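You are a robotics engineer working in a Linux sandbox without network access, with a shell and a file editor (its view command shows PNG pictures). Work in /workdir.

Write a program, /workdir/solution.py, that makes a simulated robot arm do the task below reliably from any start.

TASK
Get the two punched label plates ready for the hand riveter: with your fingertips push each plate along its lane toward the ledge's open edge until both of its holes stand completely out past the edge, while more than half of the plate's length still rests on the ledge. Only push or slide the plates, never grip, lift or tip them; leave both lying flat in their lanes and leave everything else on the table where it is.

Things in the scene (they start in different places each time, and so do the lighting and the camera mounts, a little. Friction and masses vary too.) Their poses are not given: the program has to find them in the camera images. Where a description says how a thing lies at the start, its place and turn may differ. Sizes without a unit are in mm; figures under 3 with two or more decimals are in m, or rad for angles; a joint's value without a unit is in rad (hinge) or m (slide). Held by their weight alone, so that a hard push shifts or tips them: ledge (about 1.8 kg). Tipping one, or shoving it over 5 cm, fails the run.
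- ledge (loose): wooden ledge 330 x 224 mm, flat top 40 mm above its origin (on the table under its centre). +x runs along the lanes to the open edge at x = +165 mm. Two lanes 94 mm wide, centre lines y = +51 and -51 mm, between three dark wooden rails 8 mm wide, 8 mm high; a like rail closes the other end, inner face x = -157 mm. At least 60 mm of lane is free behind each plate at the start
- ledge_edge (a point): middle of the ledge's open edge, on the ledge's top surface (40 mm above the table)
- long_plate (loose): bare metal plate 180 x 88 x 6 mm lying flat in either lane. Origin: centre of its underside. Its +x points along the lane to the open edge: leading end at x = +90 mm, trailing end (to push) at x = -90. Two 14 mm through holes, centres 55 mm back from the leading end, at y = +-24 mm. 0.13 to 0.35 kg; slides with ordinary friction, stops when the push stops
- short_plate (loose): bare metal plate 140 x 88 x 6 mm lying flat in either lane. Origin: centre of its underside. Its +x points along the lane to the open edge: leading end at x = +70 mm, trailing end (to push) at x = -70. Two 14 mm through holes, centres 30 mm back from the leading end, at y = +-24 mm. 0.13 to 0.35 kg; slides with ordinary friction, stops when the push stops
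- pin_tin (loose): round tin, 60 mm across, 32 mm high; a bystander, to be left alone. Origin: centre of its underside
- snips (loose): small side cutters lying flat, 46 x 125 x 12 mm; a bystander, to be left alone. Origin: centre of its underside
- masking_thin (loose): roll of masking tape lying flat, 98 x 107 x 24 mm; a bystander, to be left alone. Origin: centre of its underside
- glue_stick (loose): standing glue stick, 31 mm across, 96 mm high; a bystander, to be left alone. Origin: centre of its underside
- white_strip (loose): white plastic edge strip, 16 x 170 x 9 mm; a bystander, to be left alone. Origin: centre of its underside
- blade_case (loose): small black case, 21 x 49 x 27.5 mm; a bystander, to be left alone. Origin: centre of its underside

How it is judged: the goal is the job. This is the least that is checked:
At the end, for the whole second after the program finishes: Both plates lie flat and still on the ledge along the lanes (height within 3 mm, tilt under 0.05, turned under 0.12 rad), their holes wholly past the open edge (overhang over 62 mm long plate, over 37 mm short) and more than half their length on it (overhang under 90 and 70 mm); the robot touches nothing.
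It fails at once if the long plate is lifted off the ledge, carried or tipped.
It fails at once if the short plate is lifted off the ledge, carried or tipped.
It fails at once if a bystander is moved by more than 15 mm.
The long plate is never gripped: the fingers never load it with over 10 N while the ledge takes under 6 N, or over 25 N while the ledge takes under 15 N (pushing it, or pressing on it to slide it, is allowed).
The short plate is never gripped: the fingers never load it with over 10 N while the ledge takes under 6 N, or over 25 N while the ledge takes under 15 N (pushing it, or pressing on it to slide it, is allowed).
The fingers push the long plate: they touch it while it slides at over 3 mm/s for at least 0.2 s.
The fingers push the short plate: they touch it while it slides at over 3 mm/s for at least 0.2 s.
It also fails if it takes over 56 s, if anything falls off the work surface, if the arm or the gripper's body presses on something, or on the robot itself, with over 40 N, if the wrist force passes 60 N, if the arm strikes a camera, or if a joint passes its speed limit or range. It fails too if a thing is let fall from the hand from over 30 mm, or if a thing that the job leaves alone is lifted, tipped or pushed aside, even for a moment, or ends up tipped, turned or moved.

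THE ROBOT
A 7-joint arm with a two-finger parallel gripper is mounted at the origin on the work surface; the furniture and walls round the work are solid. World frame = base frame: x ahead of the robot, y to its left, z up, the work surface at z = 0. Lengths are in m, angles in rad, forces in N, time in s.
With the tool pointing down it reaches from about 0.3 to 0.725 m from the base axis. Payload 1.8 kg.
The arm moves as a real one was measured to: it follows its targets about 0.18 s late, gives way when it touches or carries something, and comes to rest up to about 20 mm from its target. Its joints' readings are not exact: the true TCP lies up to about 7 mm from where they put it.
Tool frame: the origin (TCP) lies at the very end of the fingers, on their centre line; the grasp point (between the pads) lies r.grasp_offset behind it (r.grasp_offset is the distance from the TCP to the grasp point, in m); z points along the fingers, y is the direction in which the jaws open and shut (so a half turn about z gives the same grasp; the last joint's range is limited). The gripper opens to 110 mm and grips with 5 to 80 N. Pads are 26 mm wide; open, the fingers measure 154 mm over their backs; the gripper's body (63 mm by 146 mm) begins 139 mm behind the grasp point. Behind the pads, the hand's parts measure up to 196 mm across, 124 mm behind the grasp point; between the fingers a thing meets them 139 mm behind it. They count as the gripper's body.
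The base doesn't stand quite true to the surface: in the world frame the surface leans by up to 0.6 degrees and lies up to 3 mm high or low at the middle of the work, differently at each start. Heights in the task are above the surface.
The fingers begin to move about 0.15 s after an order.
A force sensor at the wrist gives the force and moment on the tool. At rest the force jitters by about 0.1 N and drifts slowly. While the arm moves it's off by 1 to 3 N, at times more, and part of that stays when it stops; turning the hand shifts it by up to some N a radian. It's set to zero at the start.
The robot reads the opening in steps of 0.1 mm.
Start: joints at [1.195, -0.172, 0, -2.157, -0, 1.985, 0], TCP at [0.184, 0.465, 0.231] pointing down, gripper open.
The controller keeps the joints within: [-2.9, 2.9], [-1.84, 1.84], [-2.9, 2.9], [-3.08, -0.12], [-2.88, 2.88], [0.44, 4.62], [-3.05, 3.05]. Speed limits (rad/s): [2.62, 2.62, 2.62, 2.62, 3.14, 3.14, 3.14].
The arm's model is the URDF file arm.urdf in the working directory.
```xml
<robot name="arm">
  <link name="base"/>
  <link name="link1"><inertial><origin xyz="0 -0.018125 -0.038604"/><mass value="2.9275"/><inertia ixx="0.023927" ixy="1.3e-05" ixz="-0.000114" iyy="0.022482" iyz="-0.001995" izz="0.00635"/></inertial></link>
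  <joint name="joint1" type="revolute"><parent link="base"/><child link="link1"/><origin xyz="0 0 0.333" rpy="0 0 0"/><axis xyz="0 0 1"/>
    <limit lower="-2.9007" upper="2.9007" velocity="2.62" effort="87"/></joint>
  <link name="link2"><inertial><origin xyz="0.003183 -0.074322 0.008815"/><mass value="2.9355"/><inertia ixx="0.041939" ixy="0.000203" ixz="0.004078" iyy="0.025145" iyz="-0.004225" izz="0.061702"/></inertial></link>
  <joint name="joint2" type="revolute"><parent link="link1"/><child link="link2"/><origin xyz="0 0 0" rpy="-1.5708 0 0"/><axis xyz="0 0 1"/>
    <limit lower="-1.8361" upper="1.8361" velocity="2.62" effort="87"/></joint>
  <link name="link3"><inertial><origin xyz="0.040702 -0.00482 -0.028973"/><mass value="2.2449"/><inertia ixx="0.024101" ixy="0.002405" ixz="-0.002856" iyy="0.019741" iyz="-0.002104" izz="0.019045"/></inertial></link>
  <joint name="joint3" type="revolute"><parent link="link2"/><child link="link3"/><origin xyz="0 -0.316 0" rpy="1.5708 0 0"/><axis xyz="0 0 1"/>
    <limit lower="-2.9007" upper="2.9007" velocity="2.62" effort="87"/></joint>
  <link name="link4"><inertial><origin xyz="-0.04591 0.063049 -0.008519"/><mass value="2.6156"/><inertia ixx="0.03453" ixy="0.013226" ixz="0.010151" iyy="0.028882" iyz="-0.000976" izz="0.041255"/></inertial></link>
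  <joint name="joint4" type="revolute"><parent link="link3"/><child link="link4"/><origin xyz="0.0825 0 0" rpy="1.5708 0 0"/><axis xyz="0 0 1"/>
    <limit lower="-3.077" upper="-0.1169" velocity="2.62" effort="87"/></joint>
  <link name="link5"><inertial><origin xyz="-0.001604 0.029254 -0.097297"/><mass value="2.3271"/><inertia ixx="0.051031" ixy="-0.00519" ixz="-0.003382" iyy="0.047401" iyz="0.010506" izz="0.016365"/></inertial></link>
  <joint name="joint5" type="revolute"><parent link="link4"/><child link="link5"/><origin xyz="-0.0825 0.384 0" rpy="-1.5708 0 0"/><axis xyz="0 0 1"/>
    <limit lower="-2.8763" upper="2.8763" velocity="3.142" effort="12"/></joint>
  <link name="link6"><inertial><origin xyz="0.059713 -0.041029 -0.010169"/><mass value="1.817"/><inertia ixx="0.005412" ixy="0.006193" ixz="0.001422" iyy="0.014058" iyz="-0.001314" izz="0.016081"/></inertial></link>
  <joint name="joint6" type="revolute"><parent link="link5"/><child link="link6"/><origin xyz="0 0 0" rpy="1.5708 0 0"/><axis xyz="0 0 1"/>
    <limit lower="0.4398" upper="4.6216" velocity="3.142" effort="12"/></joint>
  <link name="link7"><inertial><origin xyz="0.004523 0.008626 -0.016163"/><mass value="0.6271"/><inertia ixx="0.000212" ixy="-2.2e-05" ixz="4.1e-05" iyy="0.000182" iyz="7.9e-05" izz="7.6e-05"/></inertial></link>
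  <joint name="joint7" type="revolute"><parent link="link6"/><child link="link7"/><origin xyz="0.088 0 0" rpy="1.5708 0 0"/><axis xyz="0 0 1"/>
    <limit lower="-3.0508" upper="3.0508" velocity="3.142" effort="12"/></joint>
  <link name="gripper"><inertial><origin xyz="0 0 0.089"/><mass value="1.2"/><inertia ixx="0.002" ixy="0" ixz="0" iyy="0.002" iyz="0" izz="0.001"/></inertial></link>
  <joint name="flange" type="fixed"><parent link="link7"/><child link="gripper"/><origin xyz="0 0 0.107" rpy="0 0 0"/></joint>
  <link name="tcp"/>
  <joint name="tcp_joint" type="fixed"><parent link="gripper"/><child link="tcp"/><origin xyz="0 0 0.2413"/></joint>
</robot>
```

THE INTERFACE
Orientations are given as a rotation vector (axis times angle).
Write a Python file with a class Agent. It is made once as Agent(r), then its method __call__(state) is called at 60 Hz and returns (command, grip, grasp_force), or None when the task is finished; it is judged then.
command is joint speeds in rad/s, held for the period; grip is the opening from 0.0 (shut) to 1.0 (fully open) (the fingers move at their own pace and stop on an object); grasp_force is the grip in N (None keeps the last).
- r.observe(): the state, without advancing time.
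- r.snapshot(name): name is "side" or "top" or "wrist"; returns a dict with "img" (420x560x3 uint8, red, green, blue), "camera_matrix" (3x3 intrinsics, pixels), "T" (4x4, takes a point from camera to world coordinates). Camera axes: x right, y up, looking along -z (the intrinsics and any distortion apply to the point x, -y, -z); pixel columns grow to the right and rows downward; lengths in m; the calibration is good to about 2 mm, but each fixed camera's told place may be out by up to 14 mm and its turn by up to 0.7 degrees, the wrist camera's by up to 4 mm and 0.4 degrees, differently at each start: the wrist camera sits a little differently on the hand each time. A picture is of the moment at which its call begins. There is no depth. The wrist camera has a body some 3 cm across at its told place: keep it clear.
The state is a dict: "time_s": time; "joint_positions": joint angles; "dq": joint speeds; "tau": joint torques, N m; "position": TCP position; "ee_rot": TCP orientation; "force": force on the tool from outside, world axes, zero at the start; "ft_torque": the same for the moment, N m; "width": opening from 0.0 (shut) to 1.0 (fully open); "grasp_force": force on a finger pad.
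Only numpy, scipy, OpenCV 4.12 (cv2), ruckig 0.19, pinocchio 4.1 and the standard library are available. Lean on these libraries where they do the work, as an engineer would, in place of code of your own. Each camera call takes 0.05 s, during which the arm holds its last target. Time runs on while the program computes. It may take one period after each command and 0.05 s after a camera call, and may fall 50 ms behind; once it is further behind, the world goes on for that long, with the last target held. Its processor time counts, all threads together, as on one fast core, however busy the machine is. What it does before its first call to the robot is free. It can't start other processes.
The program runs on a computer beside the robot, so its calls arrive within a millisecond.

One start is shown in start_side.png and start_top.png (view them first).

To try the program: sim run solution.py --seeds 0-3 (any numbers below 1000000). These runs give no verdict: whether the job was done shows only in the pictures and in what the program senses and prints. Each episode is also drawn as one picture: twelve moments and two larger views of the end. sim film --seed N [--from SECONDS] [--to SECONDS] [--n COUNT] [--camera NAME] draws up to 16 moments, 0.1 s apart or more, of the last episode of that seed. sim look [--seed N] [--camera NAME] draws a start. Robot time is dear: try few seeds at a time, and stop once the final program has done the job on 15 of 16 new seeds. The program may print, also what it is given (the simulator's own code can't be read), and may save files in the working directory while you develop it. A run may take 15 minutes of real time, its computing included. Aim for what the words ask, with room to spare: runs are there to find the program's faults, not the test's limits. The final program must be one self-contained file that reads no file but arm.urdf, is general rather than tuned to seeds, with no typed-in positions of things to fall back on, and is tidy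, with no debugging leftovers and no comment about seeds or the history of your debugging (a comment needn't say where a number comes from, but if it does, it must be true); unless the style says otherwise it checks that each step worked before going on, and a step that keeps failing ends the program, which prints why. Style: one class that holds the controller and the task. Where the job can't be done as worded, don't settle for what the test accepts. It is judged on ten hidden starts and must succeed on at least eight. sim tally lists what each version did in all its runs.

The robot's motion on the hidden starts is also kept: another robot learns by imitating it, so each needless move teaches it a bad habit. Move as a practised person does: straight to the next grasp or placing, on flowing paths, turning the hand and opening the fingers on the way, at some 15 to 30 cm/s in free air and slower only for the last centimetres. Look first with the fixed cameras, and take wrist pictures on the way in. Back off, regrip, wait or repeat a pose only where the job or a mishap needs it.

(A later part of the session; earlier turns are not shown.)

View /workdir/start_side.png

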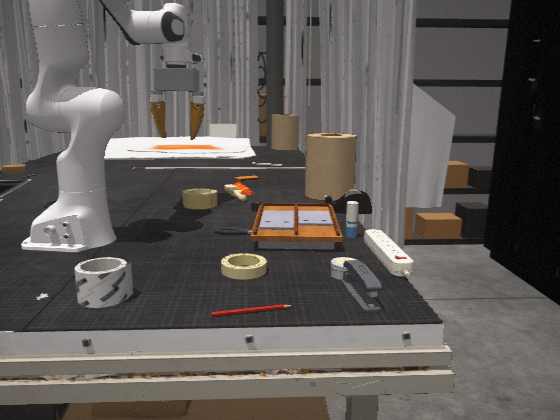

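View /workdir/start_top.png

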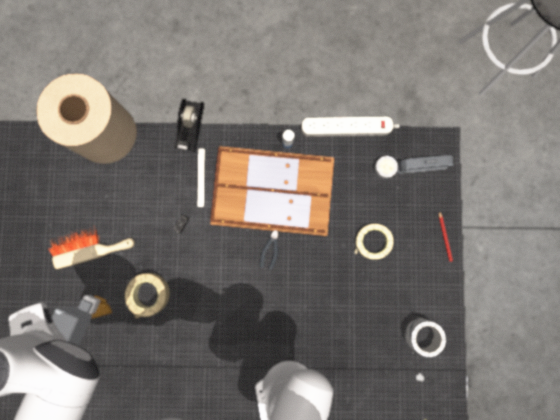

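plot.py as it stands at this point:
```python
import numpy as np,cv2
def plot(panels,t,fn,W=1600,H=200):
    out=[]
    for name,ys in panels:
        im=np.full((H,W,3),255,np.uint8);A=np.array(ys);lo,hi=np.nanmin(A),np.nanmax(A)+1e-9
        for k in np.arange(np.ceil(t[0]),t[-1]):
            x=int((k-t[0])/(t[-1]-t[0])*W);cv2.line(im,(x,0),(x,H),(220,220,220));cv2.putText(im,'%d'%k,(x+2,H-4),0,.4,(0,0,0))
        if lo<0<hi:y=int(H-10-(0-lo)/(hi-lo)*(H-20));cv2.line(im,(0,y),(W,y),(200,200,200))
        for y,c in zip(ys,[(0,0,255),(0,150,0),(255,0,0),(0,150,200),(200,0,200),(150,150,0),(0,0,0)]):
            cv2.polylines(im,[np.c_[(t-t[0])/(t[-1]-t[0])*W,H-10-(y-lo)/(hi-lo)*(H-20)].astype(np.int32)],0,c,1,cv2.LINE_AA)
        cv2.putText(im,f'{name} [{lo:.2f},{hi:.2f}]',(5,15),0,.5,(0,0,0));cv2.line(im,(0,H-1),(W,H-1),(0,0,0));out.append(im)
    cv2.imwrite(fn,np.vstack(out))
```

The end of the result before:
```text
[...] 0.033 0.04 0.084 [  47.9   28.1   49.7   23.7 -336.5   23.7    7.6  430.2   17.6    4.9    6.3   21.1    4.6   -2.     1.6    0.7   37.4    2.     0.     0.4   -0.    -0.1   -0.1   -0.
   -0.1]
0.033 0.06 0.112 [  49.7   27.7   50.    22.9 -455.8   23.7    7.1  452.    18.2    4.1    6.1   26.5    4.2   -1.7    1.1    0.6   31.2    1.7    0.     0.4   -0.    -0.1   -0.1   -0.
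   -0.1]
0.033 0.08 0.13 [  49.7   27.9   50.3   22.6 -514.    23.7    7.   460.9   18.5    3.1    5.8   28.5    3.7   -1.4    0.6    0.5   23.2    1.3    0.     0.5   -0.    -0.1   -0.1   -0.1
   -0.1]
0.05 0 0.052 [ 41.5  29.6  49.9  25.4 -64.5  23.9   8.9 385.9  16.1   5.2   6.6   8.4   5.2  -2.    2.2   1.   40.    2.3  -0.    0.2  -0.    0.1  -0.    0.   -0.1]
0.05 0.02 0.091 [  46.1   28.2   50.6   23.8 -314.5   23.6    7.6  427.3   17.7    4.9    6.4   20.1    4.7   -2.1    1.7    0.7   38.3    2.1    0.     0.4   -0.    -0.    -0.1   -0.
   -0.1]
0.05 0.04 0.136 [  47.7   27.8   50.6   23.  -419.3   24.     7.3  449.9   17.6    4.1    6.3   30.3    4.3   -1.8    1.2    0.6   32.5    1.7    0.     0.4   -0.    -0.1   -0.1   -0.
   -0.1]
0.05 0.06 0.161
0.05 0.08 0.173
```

```bash
cd /workdir; cat > solution.py <<'E'
"""Push two label plates along their lanes until their holes overhang the ledge's open edge.

The top camera finds the ledge and the plates, and wrist pictures refine both on the way in.
Two fingertips come down behind a plate, feel for the lane's floor and push just above it.
The overhang is measured in wrist pictures that show both the plate and the edge.

Ledge coordinates: x along the lanes to the open edge, y across them. Units: m, rad, N, s.
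"""
import cv2
import numpy as np
import pinocchio as pin
from ruckig import InputParameter, Ruckig, Synchronization, Trajectory
from scipy.optimize import least_squares

# Ledge and plates
HALF_LENGTH, HALF_WIDTH, LEDGE_HEIGHT = 0.165, 0.112, 0.040
RAIL_HEIGHT, END_RAIL_X = 0.008, -0.157
LANES = (-0.051, 0.051)
PLATE_THICKNESS, HOLE_RADIUS, HOLE_Y = 0.006, 0.007, 0.024
LENGTH = {"long": 0.180, "short": 0.140}
HOLE_SETBACK = {"long": 0.055, "short": 0.030}

# Hand and pushing
OPENING, FULL_OPENING, PAD_HALF_WIDTH = 0.040, 0.110, 0.013
LANDING_GAP = 0.016       # between the pads and the plate when the fingers come down
PUSH_HEIGHT = 0.002       # of the fingertips above the lane's floor
TOUCH_SPEED, TOUCH_FORCE, JAM_FORCE = 0.025, 3.0, 8.0
OVERHANG_MARGIN = 0.006   # kept to both ends of the allowed range
ATTEMPTS = 3

# Speed, acceleration and jerk limits for (along, across, up, yaw)
FREE = ([0.22, 0.22, 0.20, 1.8], [0.6, 0.6, 0.6, 4.0], [4.0, 4.0, 4.0, 20.0])
FEEL = ([0.05, 0.05, TOUCH_SPEED, 0.5], [0.4, 0.4, 0.6, 2.0], [4.0, 4.0, 6.0, 20.0])
PUSH = ([0.08, 0.02, 0.03, 0.3], [0.25, 0.2, 0.6, 1.0], [2.0, 2.0, 10.0, 10.0])

# The arm's own impedance and joint friction, estimated from its logged torques
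DT, DELAY, LAG = 1 / 60, 0.045, 0.13
JOINT_STIFFNESS = np.diag([40.0, 30.0, 50.0, 25.0, 35.0, 25.0, 10.0])
FLANGE_STIFFNESS = np.diag([400.0] * 3 + [15.0] * 3)
FRICTION = np.array([0.8, 0.9, 0.0, 0.8, 0.0, 0.6, 0.3])
MOVED_JOINTS = [0, 1, 3, 4, 5, 6]
KP, KI, KD = 1.0, 3.0, 0.08
CREEP, SOFT, CATCH_UP = 4.0, 0.02, 25.0


class Agent:
    class Mishap(Exception):
        """A step did not work; the message says why."""

    def __init__(self, r):
        self.r = r
        self.model = pin.buildModelFromUrdf("arm.urdf")
        self.data = self.model.createData()
        self.tcp_frame = self.model.getFrameId("tcp")
        self.flange_frame = self.model.getFrameId("gripper")
        self.planner = Ruckig(4)
        self.state = None
        self.force = np.zeros(3)   # smoothed wrist force
        self.ledge = None          # x, y, height of the top, yaw
        self.lane = {}             # plate -> y of its lane
        self.tail = {}             # plate -> x of its trailing end
        self.floor = None          # TCP height at which the fingers last touched the ledge
        self.steps = self.task()

    def __call__(self, state):
        self.state = state
        self.force += 0.25 * (state["force"] - self.force)
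        try:
            next(self.steps)
        except StopIteration:
            return None
        except self.Mishap as mishap:
            print(f"Stopped: {mishap}")
            return None
        return self.servo(), OPENING / FULL_OPENING, None

    # ---------------------------------------------------------------- task

    def task(self):
        self.survey()
        self.start_servo()
        order = min((("long", "short"), ("short", "long")), key=self.travel)
        for plate in order:
            yield from self.place(plate)
        yield from self.withdraw()
        self.look()
        report = ", ".join(f"{p} plate {1000 * self.overhang(p):.0f} mm" for p in order)
        if not all(self.is_placed(p) for p in order):
            raise self.Mishap(f"a plate did not stay where it was put (overhang: {report})")
        print(f"Done. Overhang: {report}")

    def place(self, plate):
        """Push one plate to its place, starting over from behind it after a mishap."""
        for attempt in range(1, ATTEMPTS + 1):
            try:
                yield from self.approach(plate)
                yield from self.touch_down(plate)
                yield from self.push(plate)
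                return
            except self.Mishap as mishap:
                print(f"{plate} plate, attempt {attempt}: {mishap}")
                if self.overhang(plate) > self.goal_overhang(plate):
                    break
        yield from self.withdraw()
        raise self.Mishap(f"the {plate} plate could not be put in place")

    def approach(self, plate):
        """Fly to just above the lane behind the plate, correcting the aim with wrist pictures."""
        if self.floor is None:
            height, sink, look_distances = 0.070, 0.12, (0.070, 0.010)
        else:
            height, sink, look_distances = 0.030, 0.08, (0.025,)
            yield from self.lift_off()
        seen = ()
        for distance in (*look_distances, None):
            goal = self.pose(self.landing(plate), self.lane[plate], self.floor_height() + height)
            self.plan(goal, FREE, velocity=(0, 0, -sink if seen else 0))
            if distance is not None:
                yield from self.follow(lambda: self.distance_to(goal) < distance)
                seen = self.look()
        if plate not in seen:
            yield from self.follow()
            raise self.Mishap("the wrist camera does not show the plate on the ledge")
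        yield from self.follow()

    def touch_down(self, plate):
        """Lower the fingertips until they feel the lane's floor."""
        doubt = 0.009 if self.floor is None else 0.005
        x, y, floor = self.landing(plate), self.lane[plate], self.floor_height()
        self.plan(self.pose(x, y, floor + doubt), FREE, velocity=(0, 0, -TOUCH_SPEED), together=False)
        unloaded = self.force[2]
        if not (yield from self.follow(lambda: self.force[2] - unloaded > JAM_FORCE)):
            self.plan(self.pose(x, y, floor - 0.015), FEEL, together=False)
            self.unloaded = self.force.copy()
            if (yield from self.follow(lambda: self.load()[2] > TOUCH_FORCE)):
                self.floor = self.state["position"][2]
                return
        self.floor = floor
        raise self.Mishap("the fingertips did not meet the lane's floor where it should be")

    def push(self, plate):
        """Slide the plate out, measuring what is left shortly before the end and at the end."""
        goal_tail = HALF_LENGTH + self.goal_overhang(plate) - LENGTH[plate]
        x = goal_tail - PAD_HALF_WIDTH
        for look_distance in (0.024, 0.0, 0.0):
            goal = self.pose(x, self.lane[plate], self.floor + PUSH_HEIGHT)
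            self.plan(goal, PUSH, together=False)
            yield from self.follow(lambda: self.is_jammed() or self.distance_to(goal) < look_distance)
            if self.is_jammed():
                raise self.Mishap("the plate does not give way")
            hand = self.state["position"]
            seen = self.look()
            hand_x = self.to_ledge(hand, self.ledge)[0]
            if plate not in seen or abs(self.tail[plate] - hand_x - PAD_HALF_WIDTH) > 0.012:
                raise self.Mishap("the plate is not in front of the fingertips")
            if not look_distance and self.is_placed(plate, OVERHANG_MARGIN):
                return
            if self.tail[plate] > goal_tail + OVERHANG_MARGIN:
                raise self.Mishap("the plate went too far")
            x = hand_x + goal_tail - self.tail[plate]
        raise self.Mishap("the plate stays short of its place")

    def lift_off(self):
        """Draw back before rising, so that the pads can't drag the plate's end up."""
        x, y = self.to_ledge(self.reference()[0], self.ledge)
        z = self.reference()[0][2]
        if z < self.floor + 0.02:
            self.plan(self.pose(x - 0.005, y, z), FREE, velocity=(-0.05, 0, 0))
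            yield from self.follow()
            self.plan(self.pose(x - 0.025, y, self.floor + 0.018), FREE, velocity=(-0.08, 0, 0.09))
            yield from self.follow()

    def withdraw(self):
        """Come to rest clear above the ledge."""
        if self.floor is not None:
            yield from self.lift_off()
        x, y = self.to_ledge(self.reference()[0], self.ledge)
        self.plan(self.pose(x - 0.020, y, self.floor_height() + 0.070), FREE)
        yield from self.follow()

    def landing(self, plate):
        """Ledge x at which the fingers come down behind a plate."""
        return max(self.tail[plate] - LANDING_GAP - PAD_HALF_WIDTH, (self.tail[plate] + END_RAIL_X) / 2)

    def travel(self, order):
        """Length of the free moves if the plates are done in this order."""
        length, hand = 0.0, self.state["position"]
        for plate in order:
            length += np.linalg.norm(self.pose(self.landing(plate), self.lane[plate], 0)[:2] - hand[:2])
            hand = self.pose(HALF_LENGTH + self.goal_overhang(plate) - LENGTH[plate], self.lane[plate], 0)
        return length

    def floor_height(self):
        return self.ledge[2] if self.floor is None else self.floor

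    def overhang(self, plate):
        return self.tail[plate] + LENGTH[plate] - HALF_LENGTH

    @staticmethod
    def overhang_range(plate):
        """From the holes just clearing the edge to the plate's middle reaching it."""
        return HOLE_SETBACK[plate] + HOLE_RADIUS, LENGTH[plate] / 2

    def goal_overhang(self, plate):
        return np.mean(self.overhang_range(plate))

    def is_placed(self, plate, margin=0.0):
        least, most = self.overhang_range(plate)
        return least + margin < self.overhang(plate) < most - margin

    def load(self):
        """Force on the hand, less what the sensor read just before touching down."""
        return self.force - self.unloaded

    def is_jammed(self):
        return np.linalg.norm(self.load()[:2]) > JAM_FORCE

    # ---------------------------------------------------------------- geometry

    @staticmethod
    def turn(yaw):
        return np.array([[np.cos(yaw), -np.sin(yaw)], [np.sin(yaw), np.cos(yaw)]])

    def to_world(self, xy, ledge):
        return np.asarray(xy) @ self.turn(ledge[3]).T + ledge[:2]

    def to_ledge(self, points, ledge):
        return (points[..., :2] - ledge[:2]) @ self.turn(ledge[3])

    def pose(self, x, y, z):
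        """World pose (x, y, z, yaw) of the hand at a ledge point, facing the open edge."""
        return np.array([*self.to_world((x, y), self.ledge), z, self.ledge[3]])

    # ---------------------------------------------------------------- vision

    def survey(self):
        """Find the ledge, its open end and each plate's lane and place with the top camera."""
        view = self.take_view("top")
        hsv = cv2.cvtColor(view["img"], cv2.COLOR_RGB2HSV)
        orange = cv2.morphologyEx(cv2.inRange(hsv, (2, 80, 40), (20, 255, 255)),
                                  cv2.MORPH_CLOSE, np.ones((3, 3), np.uint8))
        boxes = []
        for contour in cv2.findContours(orange, cv2.RETR_EXTERNAL, cv2.CHAIN_APPROX_SIMPLE)[0]:
            outline = self.back_project(view, contour[:, 0], LEDGE_HEIGHT)
            centre, (length, width), degrees = cv2.minAreaRect(outline.astype(np.float32))
            if length < width:
                length, width, degrees = width, length, degrees + 90
            misfit = abs(length - 2 * HALF_LENGTH) + abs(width - 2 * HALF_WIDTH)
            boxes.append((misfit, centre, np.radians(degrees)))
        if not boxes or min(boxes)[0] > 0.05:
            raise self.Mishap("the top camera does not show the ledge")
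        _, centre, axis = min(boxes)

        # The plates' lengths tell their lanes, and their holes tell which end is the open one.
        layouts = []
        for yaw in (axis, axis + np.pi):
            ledge = np.array([*centre, LEDGE_HEIGHT, np.arctan2(np.sin(yaw), np.cos(yaw))])
            for lanes in (LANES, LANES[::-1]):
                found = [self.find_plate(view, ledge, p, y) for p, y in zip(LENGTH, lanes)]
                if all(found):
                    layouts.append((sum(f[1] for f in found), ledge, lanes, [f[0] for f in found]))
        if not layouts:
            raise self.Mishap("the top camera does not show both plates in their lanes")
        _, self.ledge, lanes, tails = min(layouts, key=lambda layout: layout[0])
        self.lane, self.tail = dict(zip(LENGTH, lanes)), dict(zip(LENGTH, tails))
        self.ledge_doubt = np.array([0.020, 0.020, 0.005, 0.02])

    def look(self):
        """Update the ledge and the plates from a wrist picture; return the plates it shows."""
        view = self.take_view("wrist")
        ledge = self.fit_ledge(view)
        if ledge is None:
            return []
        self.ledge = ledge
        seen = []
        for plate in LENGTH:
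            found = self.find_plate(view, ledge, plate, self.lane[plate])
            if found:
                self.tail[plate] = found[0]
                seen.append(plate)
        return seen

    def take_view(self, camera):
        """A picture, with its projection and a map of wood (1), other things (0) and fingers (NaN)."""
        hand = pin.SE3(pin.exp3(self.state["ee_rot"]), self.state["position"]).homogeneous
        view = dict(self.r.snapshot(camera))
        self.state = self.r.observe()
        view["P"] = view["camera_matrix"] @ np.diag([1.0, -1.0, -1.0]) @ np.linalg.inv(view["T"])[:3]
        red, _, blue = cv2.split(cv2.GaussianBlur(view["img"], (3, 3), 0).astype(np.float32))
        view["wood"] = np.clip(((red - blue) / (red + blue + 10) - 0.12) / 0.2, 0, 1)
        if camera == "wrist":
            inner = self.state["width"] * FULL_OPENING / 2
            fingers = np.zeros(red.shape, np.uint8)
            for side in (-1, 1):
                corners = np.array([[x, side * (inner + y), z, 1] for x in (-0.02, PAD_HALF_WIDTH + 0.005)
                                    for y, z in ((-0.006, 0), (0.008, 0), (-0.006, -0.15), (0.06, -0.15))])
                pixels = corners @ (view["P"] @ hand).T
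                cv2.fillConvexPoly(fingers, cv2.convexHull(np.int32(pixels[:, :2] / pixels[:, 2:])), 1)
            view["wood"][fingers > 0] = np.nan
        return view

    @staticmethod
    def back_project(view, pixels, z):
        """World (x, y) of pixels that show points at height z."""
        rays = np.c_[pixels, np.ones(len(pixels))] @ np.linalg.inv(view["P"][:, :3]).T
        eye = view["T"][:3, 3]
        return eye[:2] + rays[:, :2] * ((z - eye[2]) / rays[:, 2])[:, None]

    def project(self, view, ledge, xy, rise):
        """Pixels of ledge points that lie `rise` above its top."""
        P = view["P"]
        height = np.asarray(ledge[2] + rise)[..., None]
        pixels = self.to_world(xy, ledge) @ P[:, :2].T + height * P[:, 2] + P[:, 3]
        return (pixels[..., :2] / pixels[..., 2:]).astype(np.float32)

    @staticmethod
    def sample(view, pixels):
        return cv2.remap(view["wood"], pixels, None, cv2.INTER_LINEAR, borderValue=np.nan)

    def fit_ledge(self, view):
        """Fit the ledge's outline to where the wood ends; None if the picture does not bear it out."""
        along, across = np.linspace(-0.155, 0.155, 32), np.linspace(-0.106, 0.106, 54)
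        covered = [self.lane[p] for p in LENGTH if self.overhang(p) > -0.008]
        outline = np.array(
            [(x, side * HALF_WIDTH, 0, side, 0) for side in (-1, 1) for x in along]
            + [(-HALF_LENGTH, y, -1, 0, RAIL_HEIGHT) for y in across[::2]]
            + [(HALF_LENGTH, y, 1, 0, 0) for y in across if all(abs(y - c) > 0.047 for c in covered)])
        points, normals, rise = outline[:, :2], outline[:, 2:4], outline[:, 4]
        ledge = self.ledge
        for reach in (45, 10):
            offsets = np.arange(-reach, reach + 1) * 0.001
            pixels = self.project(view, ledge, points[:, None] + normals[:, None] * offsets[:, None], rise[:, None])
            drop = cv2.filter2D(self.sample(view, pixels), -1, np.array([[1, 1, 1, 0, -1, -1, -1]]) / 3)
            drop = np.nan_to_num(drop)
            hit = np.flatnonzero(drop.max(axis=1) > 0.6)
            if len(hit) < 15:
                return None
            edge_pixels = pixels[hit, drop[hit].argmax(axis=1)]

            def misses(guess):
                edge = self.to_ledge(self.back_project(view, edge_pixels, guess[2] + rise[hit]), guess)
                return np.sum((edge - points[hit]) * normals[hit], axis=1)

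            ledge = least_squares(lambda g: np.r_[misses(g), 0.002 * (g - self.ledge) / self.ledge_doubt],
                                  ledge, loss="soft_l1", f_scale=0.001, x_scale=self.ledge_doubt,
                                  ftol=1e-4, max_nfev=20).x
        agree = np.abs(misses(ledge)) < 0.003
        return ledge if agree.sum() >= 15 and agree.mean() > 0.7 else None

    def find_plate(self, view, ledge, plate, lane):
        """Slide a plate's shape along a lane: (x of its trailing end, mismatch), or None if unclear."""
        xs, ys = np.arange(END_RAIL_X + 0.005, HALF_LENGTH - 0.005, 0.001), np.arange(-0.034, 0.035, 0.002)
        wood = self.sample(view, self.project(view, ledge, np.stack(np.meshgrid(xs, ys + lane), -1), PLATE_THICKNESS))
        length = round(1000 * LENGTH[plate])
        from_head, y = np.meshgrid((length - np.arange(length)) * 0.001, ys)
        shape = np.hypot(from_head - HOLE_SETBACK[plate], np.abs(y) - HOLE_Y) > HOLE_RADIUS
        cost = np.pad(np.nan_to_num(2 * wood - 1), ((0, 0), (0, length)))
        mismatch = cv2.matchTemplate(cost, shape.astype(np.float32), cv2.TM_CCORR)[0, :len(xs)] + np.nansum(1 - wood)
        best = mismatch.argmin()
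        rivals = mismatch[np.abs(np.arange(len(xs)) - best) > 5]
        if rivals.min() - mismatch[best] < 25 or mismatch[best] > 0.15 * np.isfinite(wood).sum():
            return None
        return xs[best], mismatch[best]

    # ---------------------------------------------------------------- motion

    def start_servo(self):
        self.q_ref = self.state["joint_positions"].copy()
        self.q_target = self.q_ref.copy()
        self.q_trim = np.zeros(7)
        self.axes = np.eye(4)      # the planner works along and across the lanes
        self.axes[:2, :2] = self.turn(self.ledge[3])
        self.path = None

    def reference(self):
        """Pose, velocity and acceleration that the hand should have now."""
        if self.path is None:
            facing = pin.exp3(self.state["ee_rot"])[:, 0]
            return np.r_[self.state["position"], np.arctan2(facing[1], facing[0])], np.zeros(4), np.zeros(4)
        return [self.axes @ v for v in self.path.at_time(self.state["time_s"] - self.path_start)]

    def distance_to(self, goal):
        return np.linalg.norm(self.reference()[0][:2] - goal[:2])

    def plan(self, goal, limits, velocity=(0, 0, 0), together=True):
        """Blend from the present motion into a path to goal, arriving with a ledge-frame velocity."""
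        order = InputParameter(4)
        order.current_position, order.current_velocity, order.current_acceleration = (
            v @ self.axes for v in self.reference())
        order.target_position, order.target_velocity = goal @ self.axes, [*velocity, 0]
        order.max_velocity, order.max_acceleration, order.max_jerk = limits
        order.synchronization = Synchronization.Phase if together else Synchronization.No
        self.path, self.path_start = Trajectory(4), self.state["time_s"]
        self.planner.calculate(order, self.path)

    def follow(self, until=lambda: False):
        """Run the path to its end (False) or until the condition holds (True)."""
        while self.state["time_s"] - self.path_start < self.path.duration:
            yield
            if until():
                return True
        return False

    def jacobian(self, frame):
        return pin.computeFrameJacobian(self.model, self.data, self.q_ref, frame, pin.LOCAL_WORLD_ALIGNED)

    def servo(self):
        """Joint speeds that keep the lagging, sticking arm on the path with the tool pointing down."""
        pose, velocity, _ = self.reference()
        down = pin.rpy.rpyToMatrix(np.pi, 0, pose[3])
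        for _ in range(2):
            pin.framesForwardKinematics(self.model, self.data, self.q_ref)
            tcp = self.data.oMf[self.tcp_frame]
            miss = np.r_[pose[:3] - tcp.translation, pin.log3(down @ tcp.rotation.T)]
            inverse = np.linalg.inv(self.jacobian(self.tcp_frame)[:, MOVED_JOINTS])
            self.q_ref[MOVED_JOINTS] += inverse @ miss
        dq_ref = np.zeros(7)
        dq_ref[MOVED_JOINTS] = inverse @ np.r_[velocity[:3], 0, 0, velocity[3]]

        error = self.q_ref - DELAY * dq_ref - self.state["joint_positions"]
        self.q_trim = np.clip(self.q_trim + KI * DT * error, -0.04, 0.04)
        flange = self.jacobian(self.flange_frame)
        stiffness = JOINT_STIFFNESS + flange.T @ FLANGE_STIFFNESS @ flange
        unstick = np.linalg.solve(stiffness, FRICTION * np.tanh((dq_ref + CREEP * error) / SOFT))
        wanted = (self.q_ref + LAG * dq_ref + unstick + self.q_trim
                  + KP * error + KD * (dq_ref - self.state["dq"]))
        top_speed = 0.7 * self.model.velocityLimit
        command = np.clip(dq_ref + CATCH_UP * (wanted - self.q_target), -top_speed, top_speed)
        self.q_target += command * DT
        return command
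E
cat > vtest.py <<'E'
import pickle,sys,time,numpy as np,cv2,solution as S
np.set_printoptions(precision=4,suppress=True,linewidth=170)
class R:
    def snapshot(s,n): return s.shot
    def observe(s): return s.shot['st']
def replay(fn,show=True):
  log,sh=pickle.load(open(fn,'rb'))[:2]
  r=R();a=S.Agent(r);ims=[]
  for s in sh:
    r.shot=s;a.state=s['st'];t=time.process_time()
    if s is sh[0]: a.survey();seen=a.lane
    elif s['n']=='wrist': seen=a.look()
    else: continue
    t=time.process_time()-t
    print('%5.2f'%s['st']['time_s'],'%2.0fms'%(t*1e3),a.ledge,{p:round(a.overhang(p)*1e3) for p in a.tail},seen,a.to_ledge(s['st']['position'],a.ledge))
    v=a.take_view(s['n']);im=s['img'][...,::-1].copy();im[np.isnan(v['wood'])]//=2
    def poly(x0,x1,y0,y1,z,c): cv2.polylines(im,[np.int32(a.project(v,a.ledge,np.array([(x0,y0),(x1,y0),(x1,y1),(x0,y1)]),z)*16)],1,c,1,cv2.LINE_AA,4)
    poly(-.165,.165,-.112,.112,0,(0,255,0))
    for p in a.tail: poly(a.tail[p],a.tail[p]+S.LENGTH[p],a.lane[p]-.044,a.lane[p]+.044,.006,(255,0,0))
    ims.append(im)
  while len(ims)%4:ims.append(ims[0]*0)
  if show: cv2.imwrite('m.png',np.vstack([np.hstack(ims[i:i+4]) for i in range(0,len(ims),4)]))
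if __name__=='__main__':
  for f in sys.argv[1:]: print(f);replay(f)
E
OMP_NUM_THREADS=1 python vtest.py data/run_a1.pkl
```

View /workdir/m.png

```text
data/run_a1.pkl
 0.00 32ms [ 0.5584  0.0602  0.04   -1.4393] {'long': -68, 'short': -86} {'long': -0.051, 'short': 0.051} [-0.4502 -0.3188]
 0.05  7ms [ 0.5584  0.0602  0.04   -1.4393] {'long': -68, 'short': -86} [] [-0.4502 -0.3188]
 1.38 16ms [ 0.5718  0.0509  0.0403 -1.4394] {'long': -68, 'short': -86} [] [-0.3441 -0.2286]
 1.68 16ms [ 0.5731  0.0484  0.0404 -1.4331] {'long': -64, 'short': -86} ['long'] [-0.2832 -0.1821]
 2.00 15ms [ 0.5749  0.0447  0.0404 -1.4331] {'long': -69, 'short': -86} ['long'] [-0.2262 -0.1399]
 2.43 15ms [ 0.5768  0.0429  0.0443 -1.4324] {'long': -70, 'short': -87} ['long', 'short'] [-0.1647 -0.096 ]
 3.58 15ms [ 0.5776  0.0421  0.044  -1.4306] {'long': -70, 'short': -87} ['long', 'short'] [-0.1397 -0.0723]
 5.13 13ms [ 0.5778  0.0421  0.0441 -1.4297] {'long': -70, 'short': -87} ['long', 'short'] [-0.1418 -0.0664]
 6.58 14ms [ 0.5774  0.0437  0.0428 -1.4303] {'long': -70, 'short': -87} ['long', 'short'] [-0.1404 -0.0643]
 9.33 14ms [ 0.5776  0.0437  0.0438 -1.4272] {'long': -70, 'short': -87} ['long', 'short'] [-0.14   -0.0671]
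10.28 13ms [ 0.5772  0.0433  0.0434 -1.4304] {'long': -70, 'short': -87} ['long', 'short'] [-0.1279 -0.0622]
10.93 14ms [ 0.5766  0.0424  0.0429 -1.432 ] {'long': -56, 'short': -88} ['long', 'short'] [-0.0811 -0.0595]
11.57 16ms [ 0.5776  0.0298  0.0425 -1.4312] {'long': -11, 'short': -99} ['long', 'short'] [-0.0358 -0.0652]
13.53 18ms [ 0.5756  0.0428  0.042  -1.4346] {'long': 46, 'short': -86} ['long', 'short'] [ 0.0204 -0.0686]
14.68 15ms [ 0.5758  0.0407  0.0408 -1.4269] {'long': 44, 'short': -87} ['long', 'short'] [ 0.0131 -0.062 ]
```

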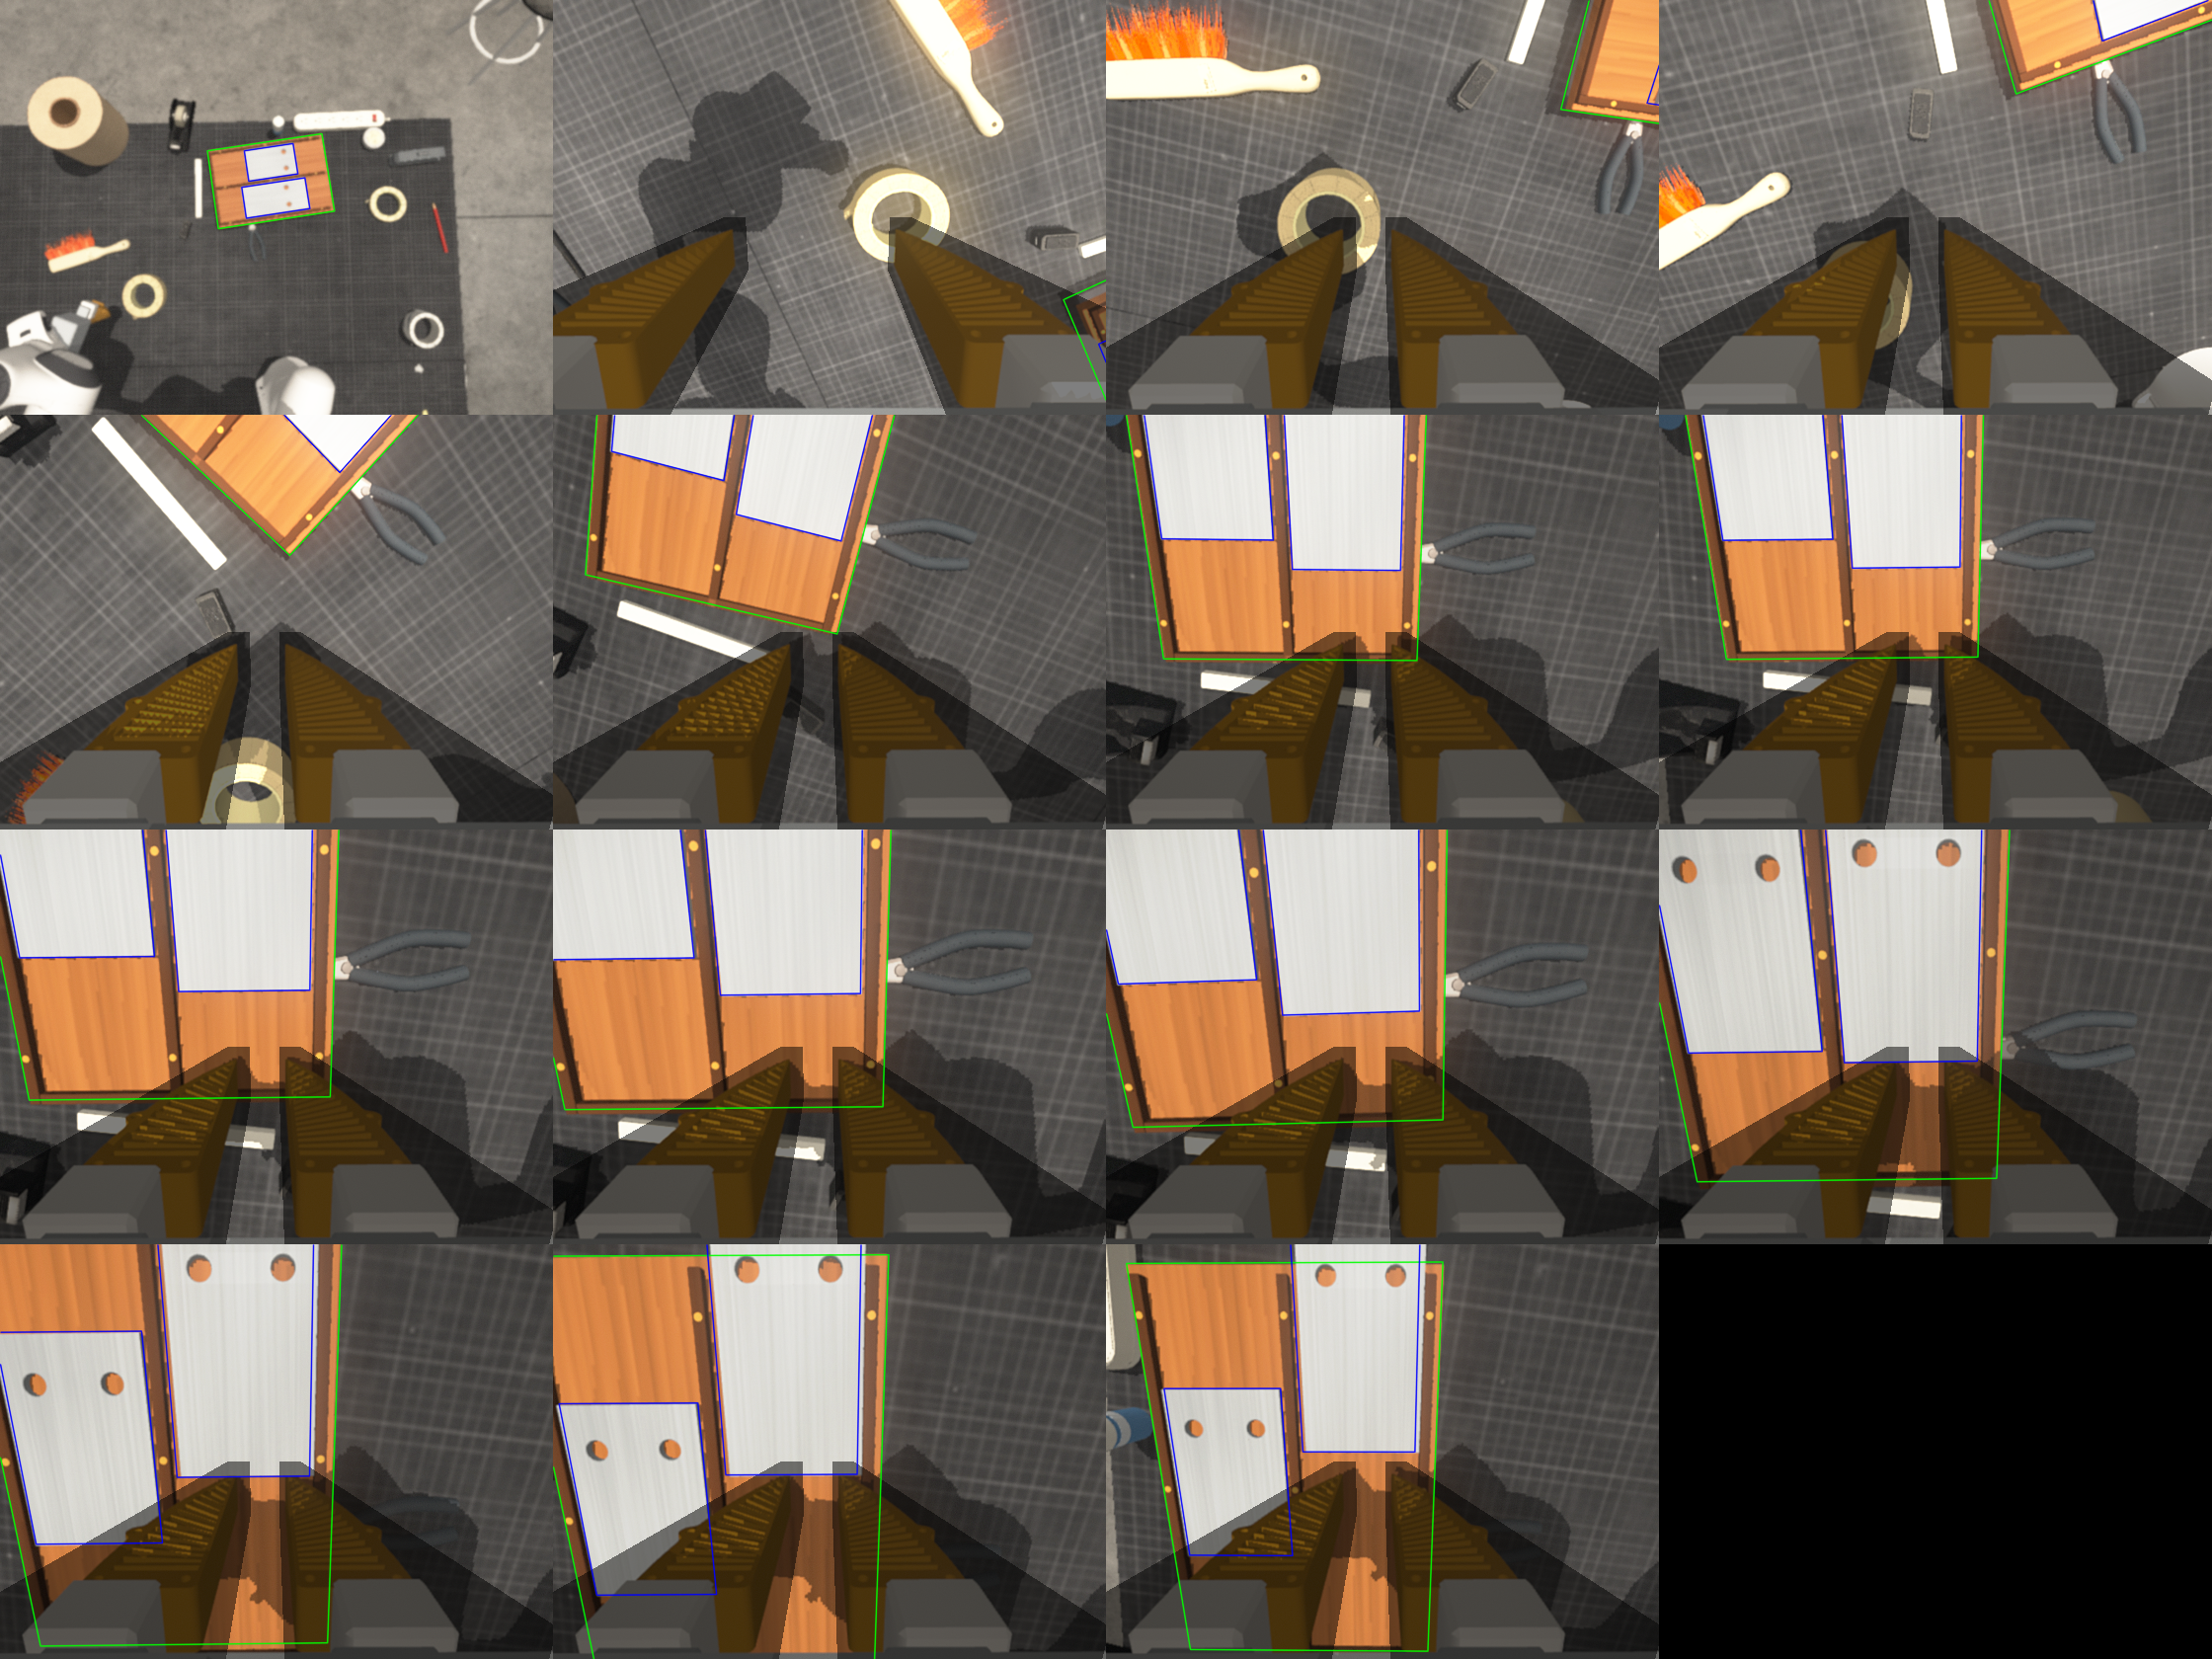

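```bash
cd /workdir; python - <<'E'
s=open('solution.py').read()
s=s.replace('''        along, across = np.linspace(-0.155, 0.155, 32), np.linspace(-0.106, 0.106, 54)
        covered = [self.lane[p] for p in LENGTH if self.overhang(p) > -0.008]
        outline = np.array(
            [(x, side * HALF_WIDTH, 0, side, 0) for side in (-1, 1) for x in along]
            + [(-HALF_LENGTH, y, -1, 0, RAIL_HEIGHT) for y in across[::2]]
            + [(HALF_LENGTH, y, 1, 0, 0) for y in across if all(abs(y - c) > 0.047 for c in covered)])
''','''        along, across = np.linspace(-0.155, 0.155, 32), np.linspace(-0.108, 0.108, 73)
        bare = np.ones(len(across), bool)   # parts of the open edge that no plate hides and no hole mimics
        for plate, lane in self.lane.items():
            off_centre = np.abs(across - lane)
            bare &= np.abs(off_centre - HOLE_Y) > HOLE_RADIUS + 0.006
            bare &= (off_centre > 0.048) | (self.overhang(plate) < -0.008)
        outline = np.array([(x, side * HALF_WIDTH, 0, side, 0) for side in (-1, 1) for x in along]
                           + [(-HALF_LENGTH, y, -1, 0, RAIL_HEIGHT) for y in across[::3]]
                           + [(HALF_LENGTH, y, 1, 0, 0) for y in across[bare]])
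''')
s=s.replace("for reach in (45, 10):","for reach in (round(2500 * self.ledge_doubt[0]), 10):")
s=s.replace('''        self.ledge = ledge
        seen = []
''','''        self.ledge = ledge
        seen = []
''')
s=s.replace('''                seen.append(plate)
        return seen''','''                seen.append(plate)
        if seen:
            self.ledge_doubt = WRIST_DOUBT
        return seen''')
s=s.replace("        self.ledge_doubt = np.array([0.020, 0.020, 0.005, 0.02])\n","")
s=s.replace("        self.lane = {} ","        self.ledge_doubt = TOP_DOUBT\n        self.lane = {} ")
s=s.replace("# Hand and pushing","""# Doubt about the ledge's (x, y, height, yaw) after a top picture and after a wrist picture
TOP_DOUBT = np.array([0.020, 0.020, 0.005, 0.02])
WRIST_DOUBT = np.array([0.007, 0.007, 0.003, 0.01])

# Hand and pushing""")
s=s.replace('''            view["wood"][fingers > 0] = np.nan
''','''            fingers[-20:] = 1      # the gripper's body
            view["wood"][fingers > 0] = np.nan
''')
s=s.replace('''            hand = self.state["position"]
            seen = self.look()
''','''            hand = self.state["position"]
            self.tail[plate] = self.to_ledge(hand, self.ledge)[0] + PAD_HALF_WIDTH
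            seen = self.look()
''')
s=s.replace("(0.024, 0.0, 0.0)","(0.022, 0.0, 0.0)").replace("[0.25, 0.2, 0.6, 1.0], [2.0, 2.0, 10.0, 10.0]","[0.4, 0.2, 0.6, 1.0], [4.0, 2.0, 10.0, 10.0]")
open('solution.py','w').write(s)
E
OMP_NUM_THREADS=1 python vtest.py data/run_a1.pkl
cat > off.py <<'E'
import numpy as np,pinocchio as pin,solution as S,sys,pickle
from plot import plot
m=pin.buildModelFromUrdf('arm.urdf');D=m.createData();ff=m.getFrameId('gripper');ft=m.getFrameId('tcp')
class W:
    def __init__(s,fs=1,delay=.045):
        s.q=np.array([1.195,-.1633,0,-2.156,0,1.985,0]);s.v=np.zeros(7);s.tg=np.array([1.195,-.172,0,-2.157,0,1.985,0]);s.t=0;s.h=1/360;s.buf=[s.tg.copy()]*int(delay/s.h);s.F=np.zeros(3)
        s.fr=fs*np.array([.9,1.,.9,.9,.6,.7,.35])
    def step(s,c):
        for _ in range(6):
            s.tg=s.tg+c*s.h;s.buf.append(s.tg);tg=s.buf.pop(0)
            J=pin.computeFrameJacobian(m,D,s.q,ff,pin.LOCAL_WORLD_ALIGNED).copy();Jt=pin.computeFrameJacobian(m,D,s.q,ft,pin.LOCAL_WORLD_ALIGNED)[:3].copy()
            pin.framesForwardKinematics(m,D,s.q);p=D.oMf[ft].translation
            s.F=np.array([0,0,max(0,2e4*(.042-p[2])-100*(Jt@s.v)[2]) if p[2]<.042 else 0])
            K=S.JOINT_STIFFNESS+J.T@S.FLANGE_STIFFNESS@J;B=np.diag([4,6,5,5,3,2,1.])+J.T@np.diag([37]*3+[2]*3)@J
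            M=pin.crba(m,D,s.q);M=np.triu(M)+np.triu(M,1).T+.1*np.eye(7)
            tau=K@(tg-s.q)+Jt.T@(s.F+[0,0,-3])-(pin.rnea(m,D,s.q,s.v,0*s.v)-pin.rnea(m,D,s.q,0*s.v,0*s.v))
            A=M+s.h*B;b=M@s.v+s.h*tau;v=s.v.copy()
            for _ in range(4):
                for j in range(7):
                    r=b[j]-A[j]@v+A[j,j]*v[j];v[j]=np.sign(r)*max(0,abs(r)-s.h*s.fr[j])/A[j,j]
            s.v=v;s.q=s.q+s.h*v
        s.t+=1/60
    def observe(s):
        pin.framesForwardKinematics(m,D,s.q);T=D.oMf[ft]
        return dict(time_s=s.t,joint_positions=s.q.copy(),dq=s.v+np.random.randn(7)*.001,position=T.translation.copy(),ee_rot=pin.log3(T.rotation),force=s.F+np.random.randn(3)*.3,width=.36)
TR=np.array([.577,.043,.044,-1.43])
class A(S.Agent):
    def wait(s):
        for _ in range(3):s.r.step(np.zeros(7))
        s.state=s.r.observe()
    def survey(s):
        s.wait();s.ledge=np.array([.558,.06,.04,-1.44]);s.lane=dict(long=-.051,short=.051);s.tail=dict(long=-.085,short=-.06);s.true=dict(s.tail)
    def look(s):
        s.ledge=TR.copy();s.tail=dict(s.true);s.wait();return list(s.tail)
def run(fs=1,delay=.045,draw=False):
    w=W(fs,delay);a=A(w);L=[]
    while w.t<40:
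        o=a(w.observe())
        if o is None:break
        st=a.state;p,v,_=a.reference();x,y=a.to_ledge(st['position'],TR)
        for k in a.true:
            if abs(y-a.lane[k])<.03 and st['position'][2]<.048:a.true[k]=max(a.true[k],x+.011)
        L.append(dict(st,p=p,pv=v,v=o[0],tag=a.steps.gi_yieldfrom.gi_yieldfrom.__name__ if a.steps.gi_yieldfrom and a.steps.gi_yieldfrom.gi_yieldfrom else ''));w.step(o[0])
    return L
def report(L,draw=True):
    G=lambda k:np.array([l[k] for l in L]);t=G('time_s');e=(G('position')-G('p')[:,:3]+.045*G('pv')[:,:3])*1e3;k=(G('tag')=='push')
    k2=k&np.roll(k,25)
    print('T %.1f'%t[-1],'push err xy',abs(e[k2,:2]).max(0).round(1),'z',e[k2,2].min().round(1),e[k2,2].max().round(1),'all',abs(e).max(0).round(1),'F',G('force')[:,2].max().round(1),'cmd rough',np.std(np.diff(G('v'),axis=0)[k2[1:]]).round(4))
    if draw: plot([('err',np.clip(e,-10,10).T),('z',[np.clip(G('position')[:,2]*1e3,0,60),np.clip(G('p')[:,2]*1e3,0,60)]),('F',G('force').T),('vel',np.gradient(G('position'),t,axis=0).T),('cmd',G('v').T),('dq',G('dq').T)],t,'p.png')
if __name__=='__main__':
    for kp,ki,kd,cr,so,cu in [(1,3,.08,4,.02,25),(1,3,.0,4,.02,25),(2,4,.08,4,.02,25),(1,3,.08,8,.02,25),(1,3,.08,4,.04,25),(.5,2,.04,4,.02,15),(1.5,5,.05,6,.02,20)]:
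        S.KP,S.KI,S.KD,S.CREEP,S.SOFT,S.CATCH_UP=kp,ki,kd,cr,so,cu;print(kp,ki,kd,cr,so,cu);report(run(),(kp,kd,cr,so)==(1,.08,4,.02))
E
OMP_NUM_THREADS=1 python off.py
```

View /workdir/p.png

```text
data/run_a1.pkl
 0.00 25ms [ 0.5584  0.0602  0.04   -1.4393] {'long': -68, 'short': -86} {'long': -0.051, 'short': 0.051} [-0.4502 -0.3188]
 0.05  6ms [ 0.5584  0.0602  0.04   -1.4393] {'long': -68, 'short': -86} [] [-0.4502 -0.3188]
 1.38 16ms [ 0.5718  0.0511  0.0403 -1.4387] {'long': -68, 'short': -86} [] [-0.3441 -0.2284]
 1.68 15ms [ 0.5732  0.0486  0.0404 -1.4323] {'long': -64, 'short': -86} ['long'] [-0.2832 -0.182 ]
 2.00 14ms [ 0.5749  0.0449  0.0404 -1.4324] {'long': -68, 'short': -86} ['long'] [-0.2262 -0.1397]
 2.43 14ms [ 0.5768  0.0431  0.0442 -1.4319] {'long': -70, 'short': -87} ['long', 'short'] [-0.1645 -0.096 ]
 3.58 14ms [ 0.5776  0.0422  0.0441 -1.4299] {'long': -70, 'short': -87} ['long', 'short'] [-0.1397 -0.0723]
 5.13 12ms [ 0.5778  0.042   0.0442 -1.429 ] {'long': -70, 'short': -87} ['long', 'short'] [-0.1419 -0.0664]
 6.58 14ms [ 0.5774  0.0435  0.043  -1.4291] {'long': -70, 'short': -87} ['long', 'short'] [-0.1407 -0.0641]
 9.33 13ms [ 0.5775  0.0436  0.0438 -1.4286] {'long': -70, 'short': -87} ['long', 'short'] [-0.14   -0.0671]
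10.28 12ms [ 0.5774  0.0436  0.0436 -1.4278] {'long': -70, 'short': -87} ['long', 'short'] [-0.1278 -0.0621]
10.93 13ms [ 0.5766  0.0425  0.0432 -1.4285] {'long': -56, 'short': -87} ['long', 'short'] [-0.0811 -0.0593]
11.57 14ms [ 0.5757  0.0424  0.0429 -1.4293] {'long': 2, 'short': -87} ['long', 'short'] [-0.0233 -0.065 ]
13.53 13ms [ 0.5756  0.0425  0.0425 -1.4311] {'long': 45, 'short': -86} ['long', 'short'] [ 0.0198 -0.0686]
14.68 13ms [ 0.5755  0.0414  0.0424 -1.43  ] {'long': 45, 'short': -86} ['long', 'short'] [ 0.014  -0.0618]
1 3 0.08 4 0.02 25
Done. Overhang: long plate 81 mm, short plate 58 mm
T 13.4 push err xy [1.6 4.4] z -1.9 1.1 all [6.5 6.1 9.3] F 11.6 cmd rough 0.0182
1 3 0.0 4 0.02 25
short plate, attempt 1: the fingertips did not meet the lane's floor where it should be
short plate, attempt 2: the fingertips did not meet the lane's floor where it should be
short plate, attempt 3: the fingertips did not meet the lane's floor where it should be
Stopped: the short plate could not be put in place
T 15.1 push err xy [1.7 6.6] z -0.8 1.5 all [11.9 16.8 21.4] F 42.3 cmd rough 0.0243
2 4 0.08 4 0.02 25
Done. Overhang: long plate 80 mm, short plate 64 mm
T 13.3 push err xy [2. 9.] z -1.6 1.1 all [ 6.7 14.3  9.7] F 10.7 cmd rough 0.0353
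1 3 0.08 8 0.02 25
Done. Overhang: long plate 81 mm, short plate 59 mm
T 13.3 push err xy [1.4 4.4] z -1.5 0.8 all [6.5 5.9 9.2] F 10.9 cmd rough 0.0215
1 3 0.08 4 0.04 25
Done. Overhang: long plate 80 mm, short plate 58 mm
T 13.4 push err xy [2.1 4.4] z -1.8 1.7 all [6.1 6.1 9.2] F 11.9 cmd rough 0.0158
0.5 2 0.04 4 0.02 15
short plate, attempt 1: the fingertips did not meet the lane's floor where it should be
short plate, attempt 2: the fingertips did not meet the lane's floor where it should be
short plate, attempt 3: the fingertips did not meet the lane's floor where it should be
Stopped: the short plate could not be put in place
T 15.0 push err xy [2.1 5.1] z -1.4 1.3 all [10.1 13.  15.9] F 30.1 cmd rough 0.0133
1.5 5 0.05 6 0.02 20
short plate, attempt 1: the fingertips did not meet the lane's floor where it should be
Done. Overhang: long plate 82 mm, short plate 59 mm
T 15.3 push err xy [2.2 7.2] z -1.3 1.3 all [ 9.5 12.9 18.8] F 33.5 cmd rough 0.0194
```

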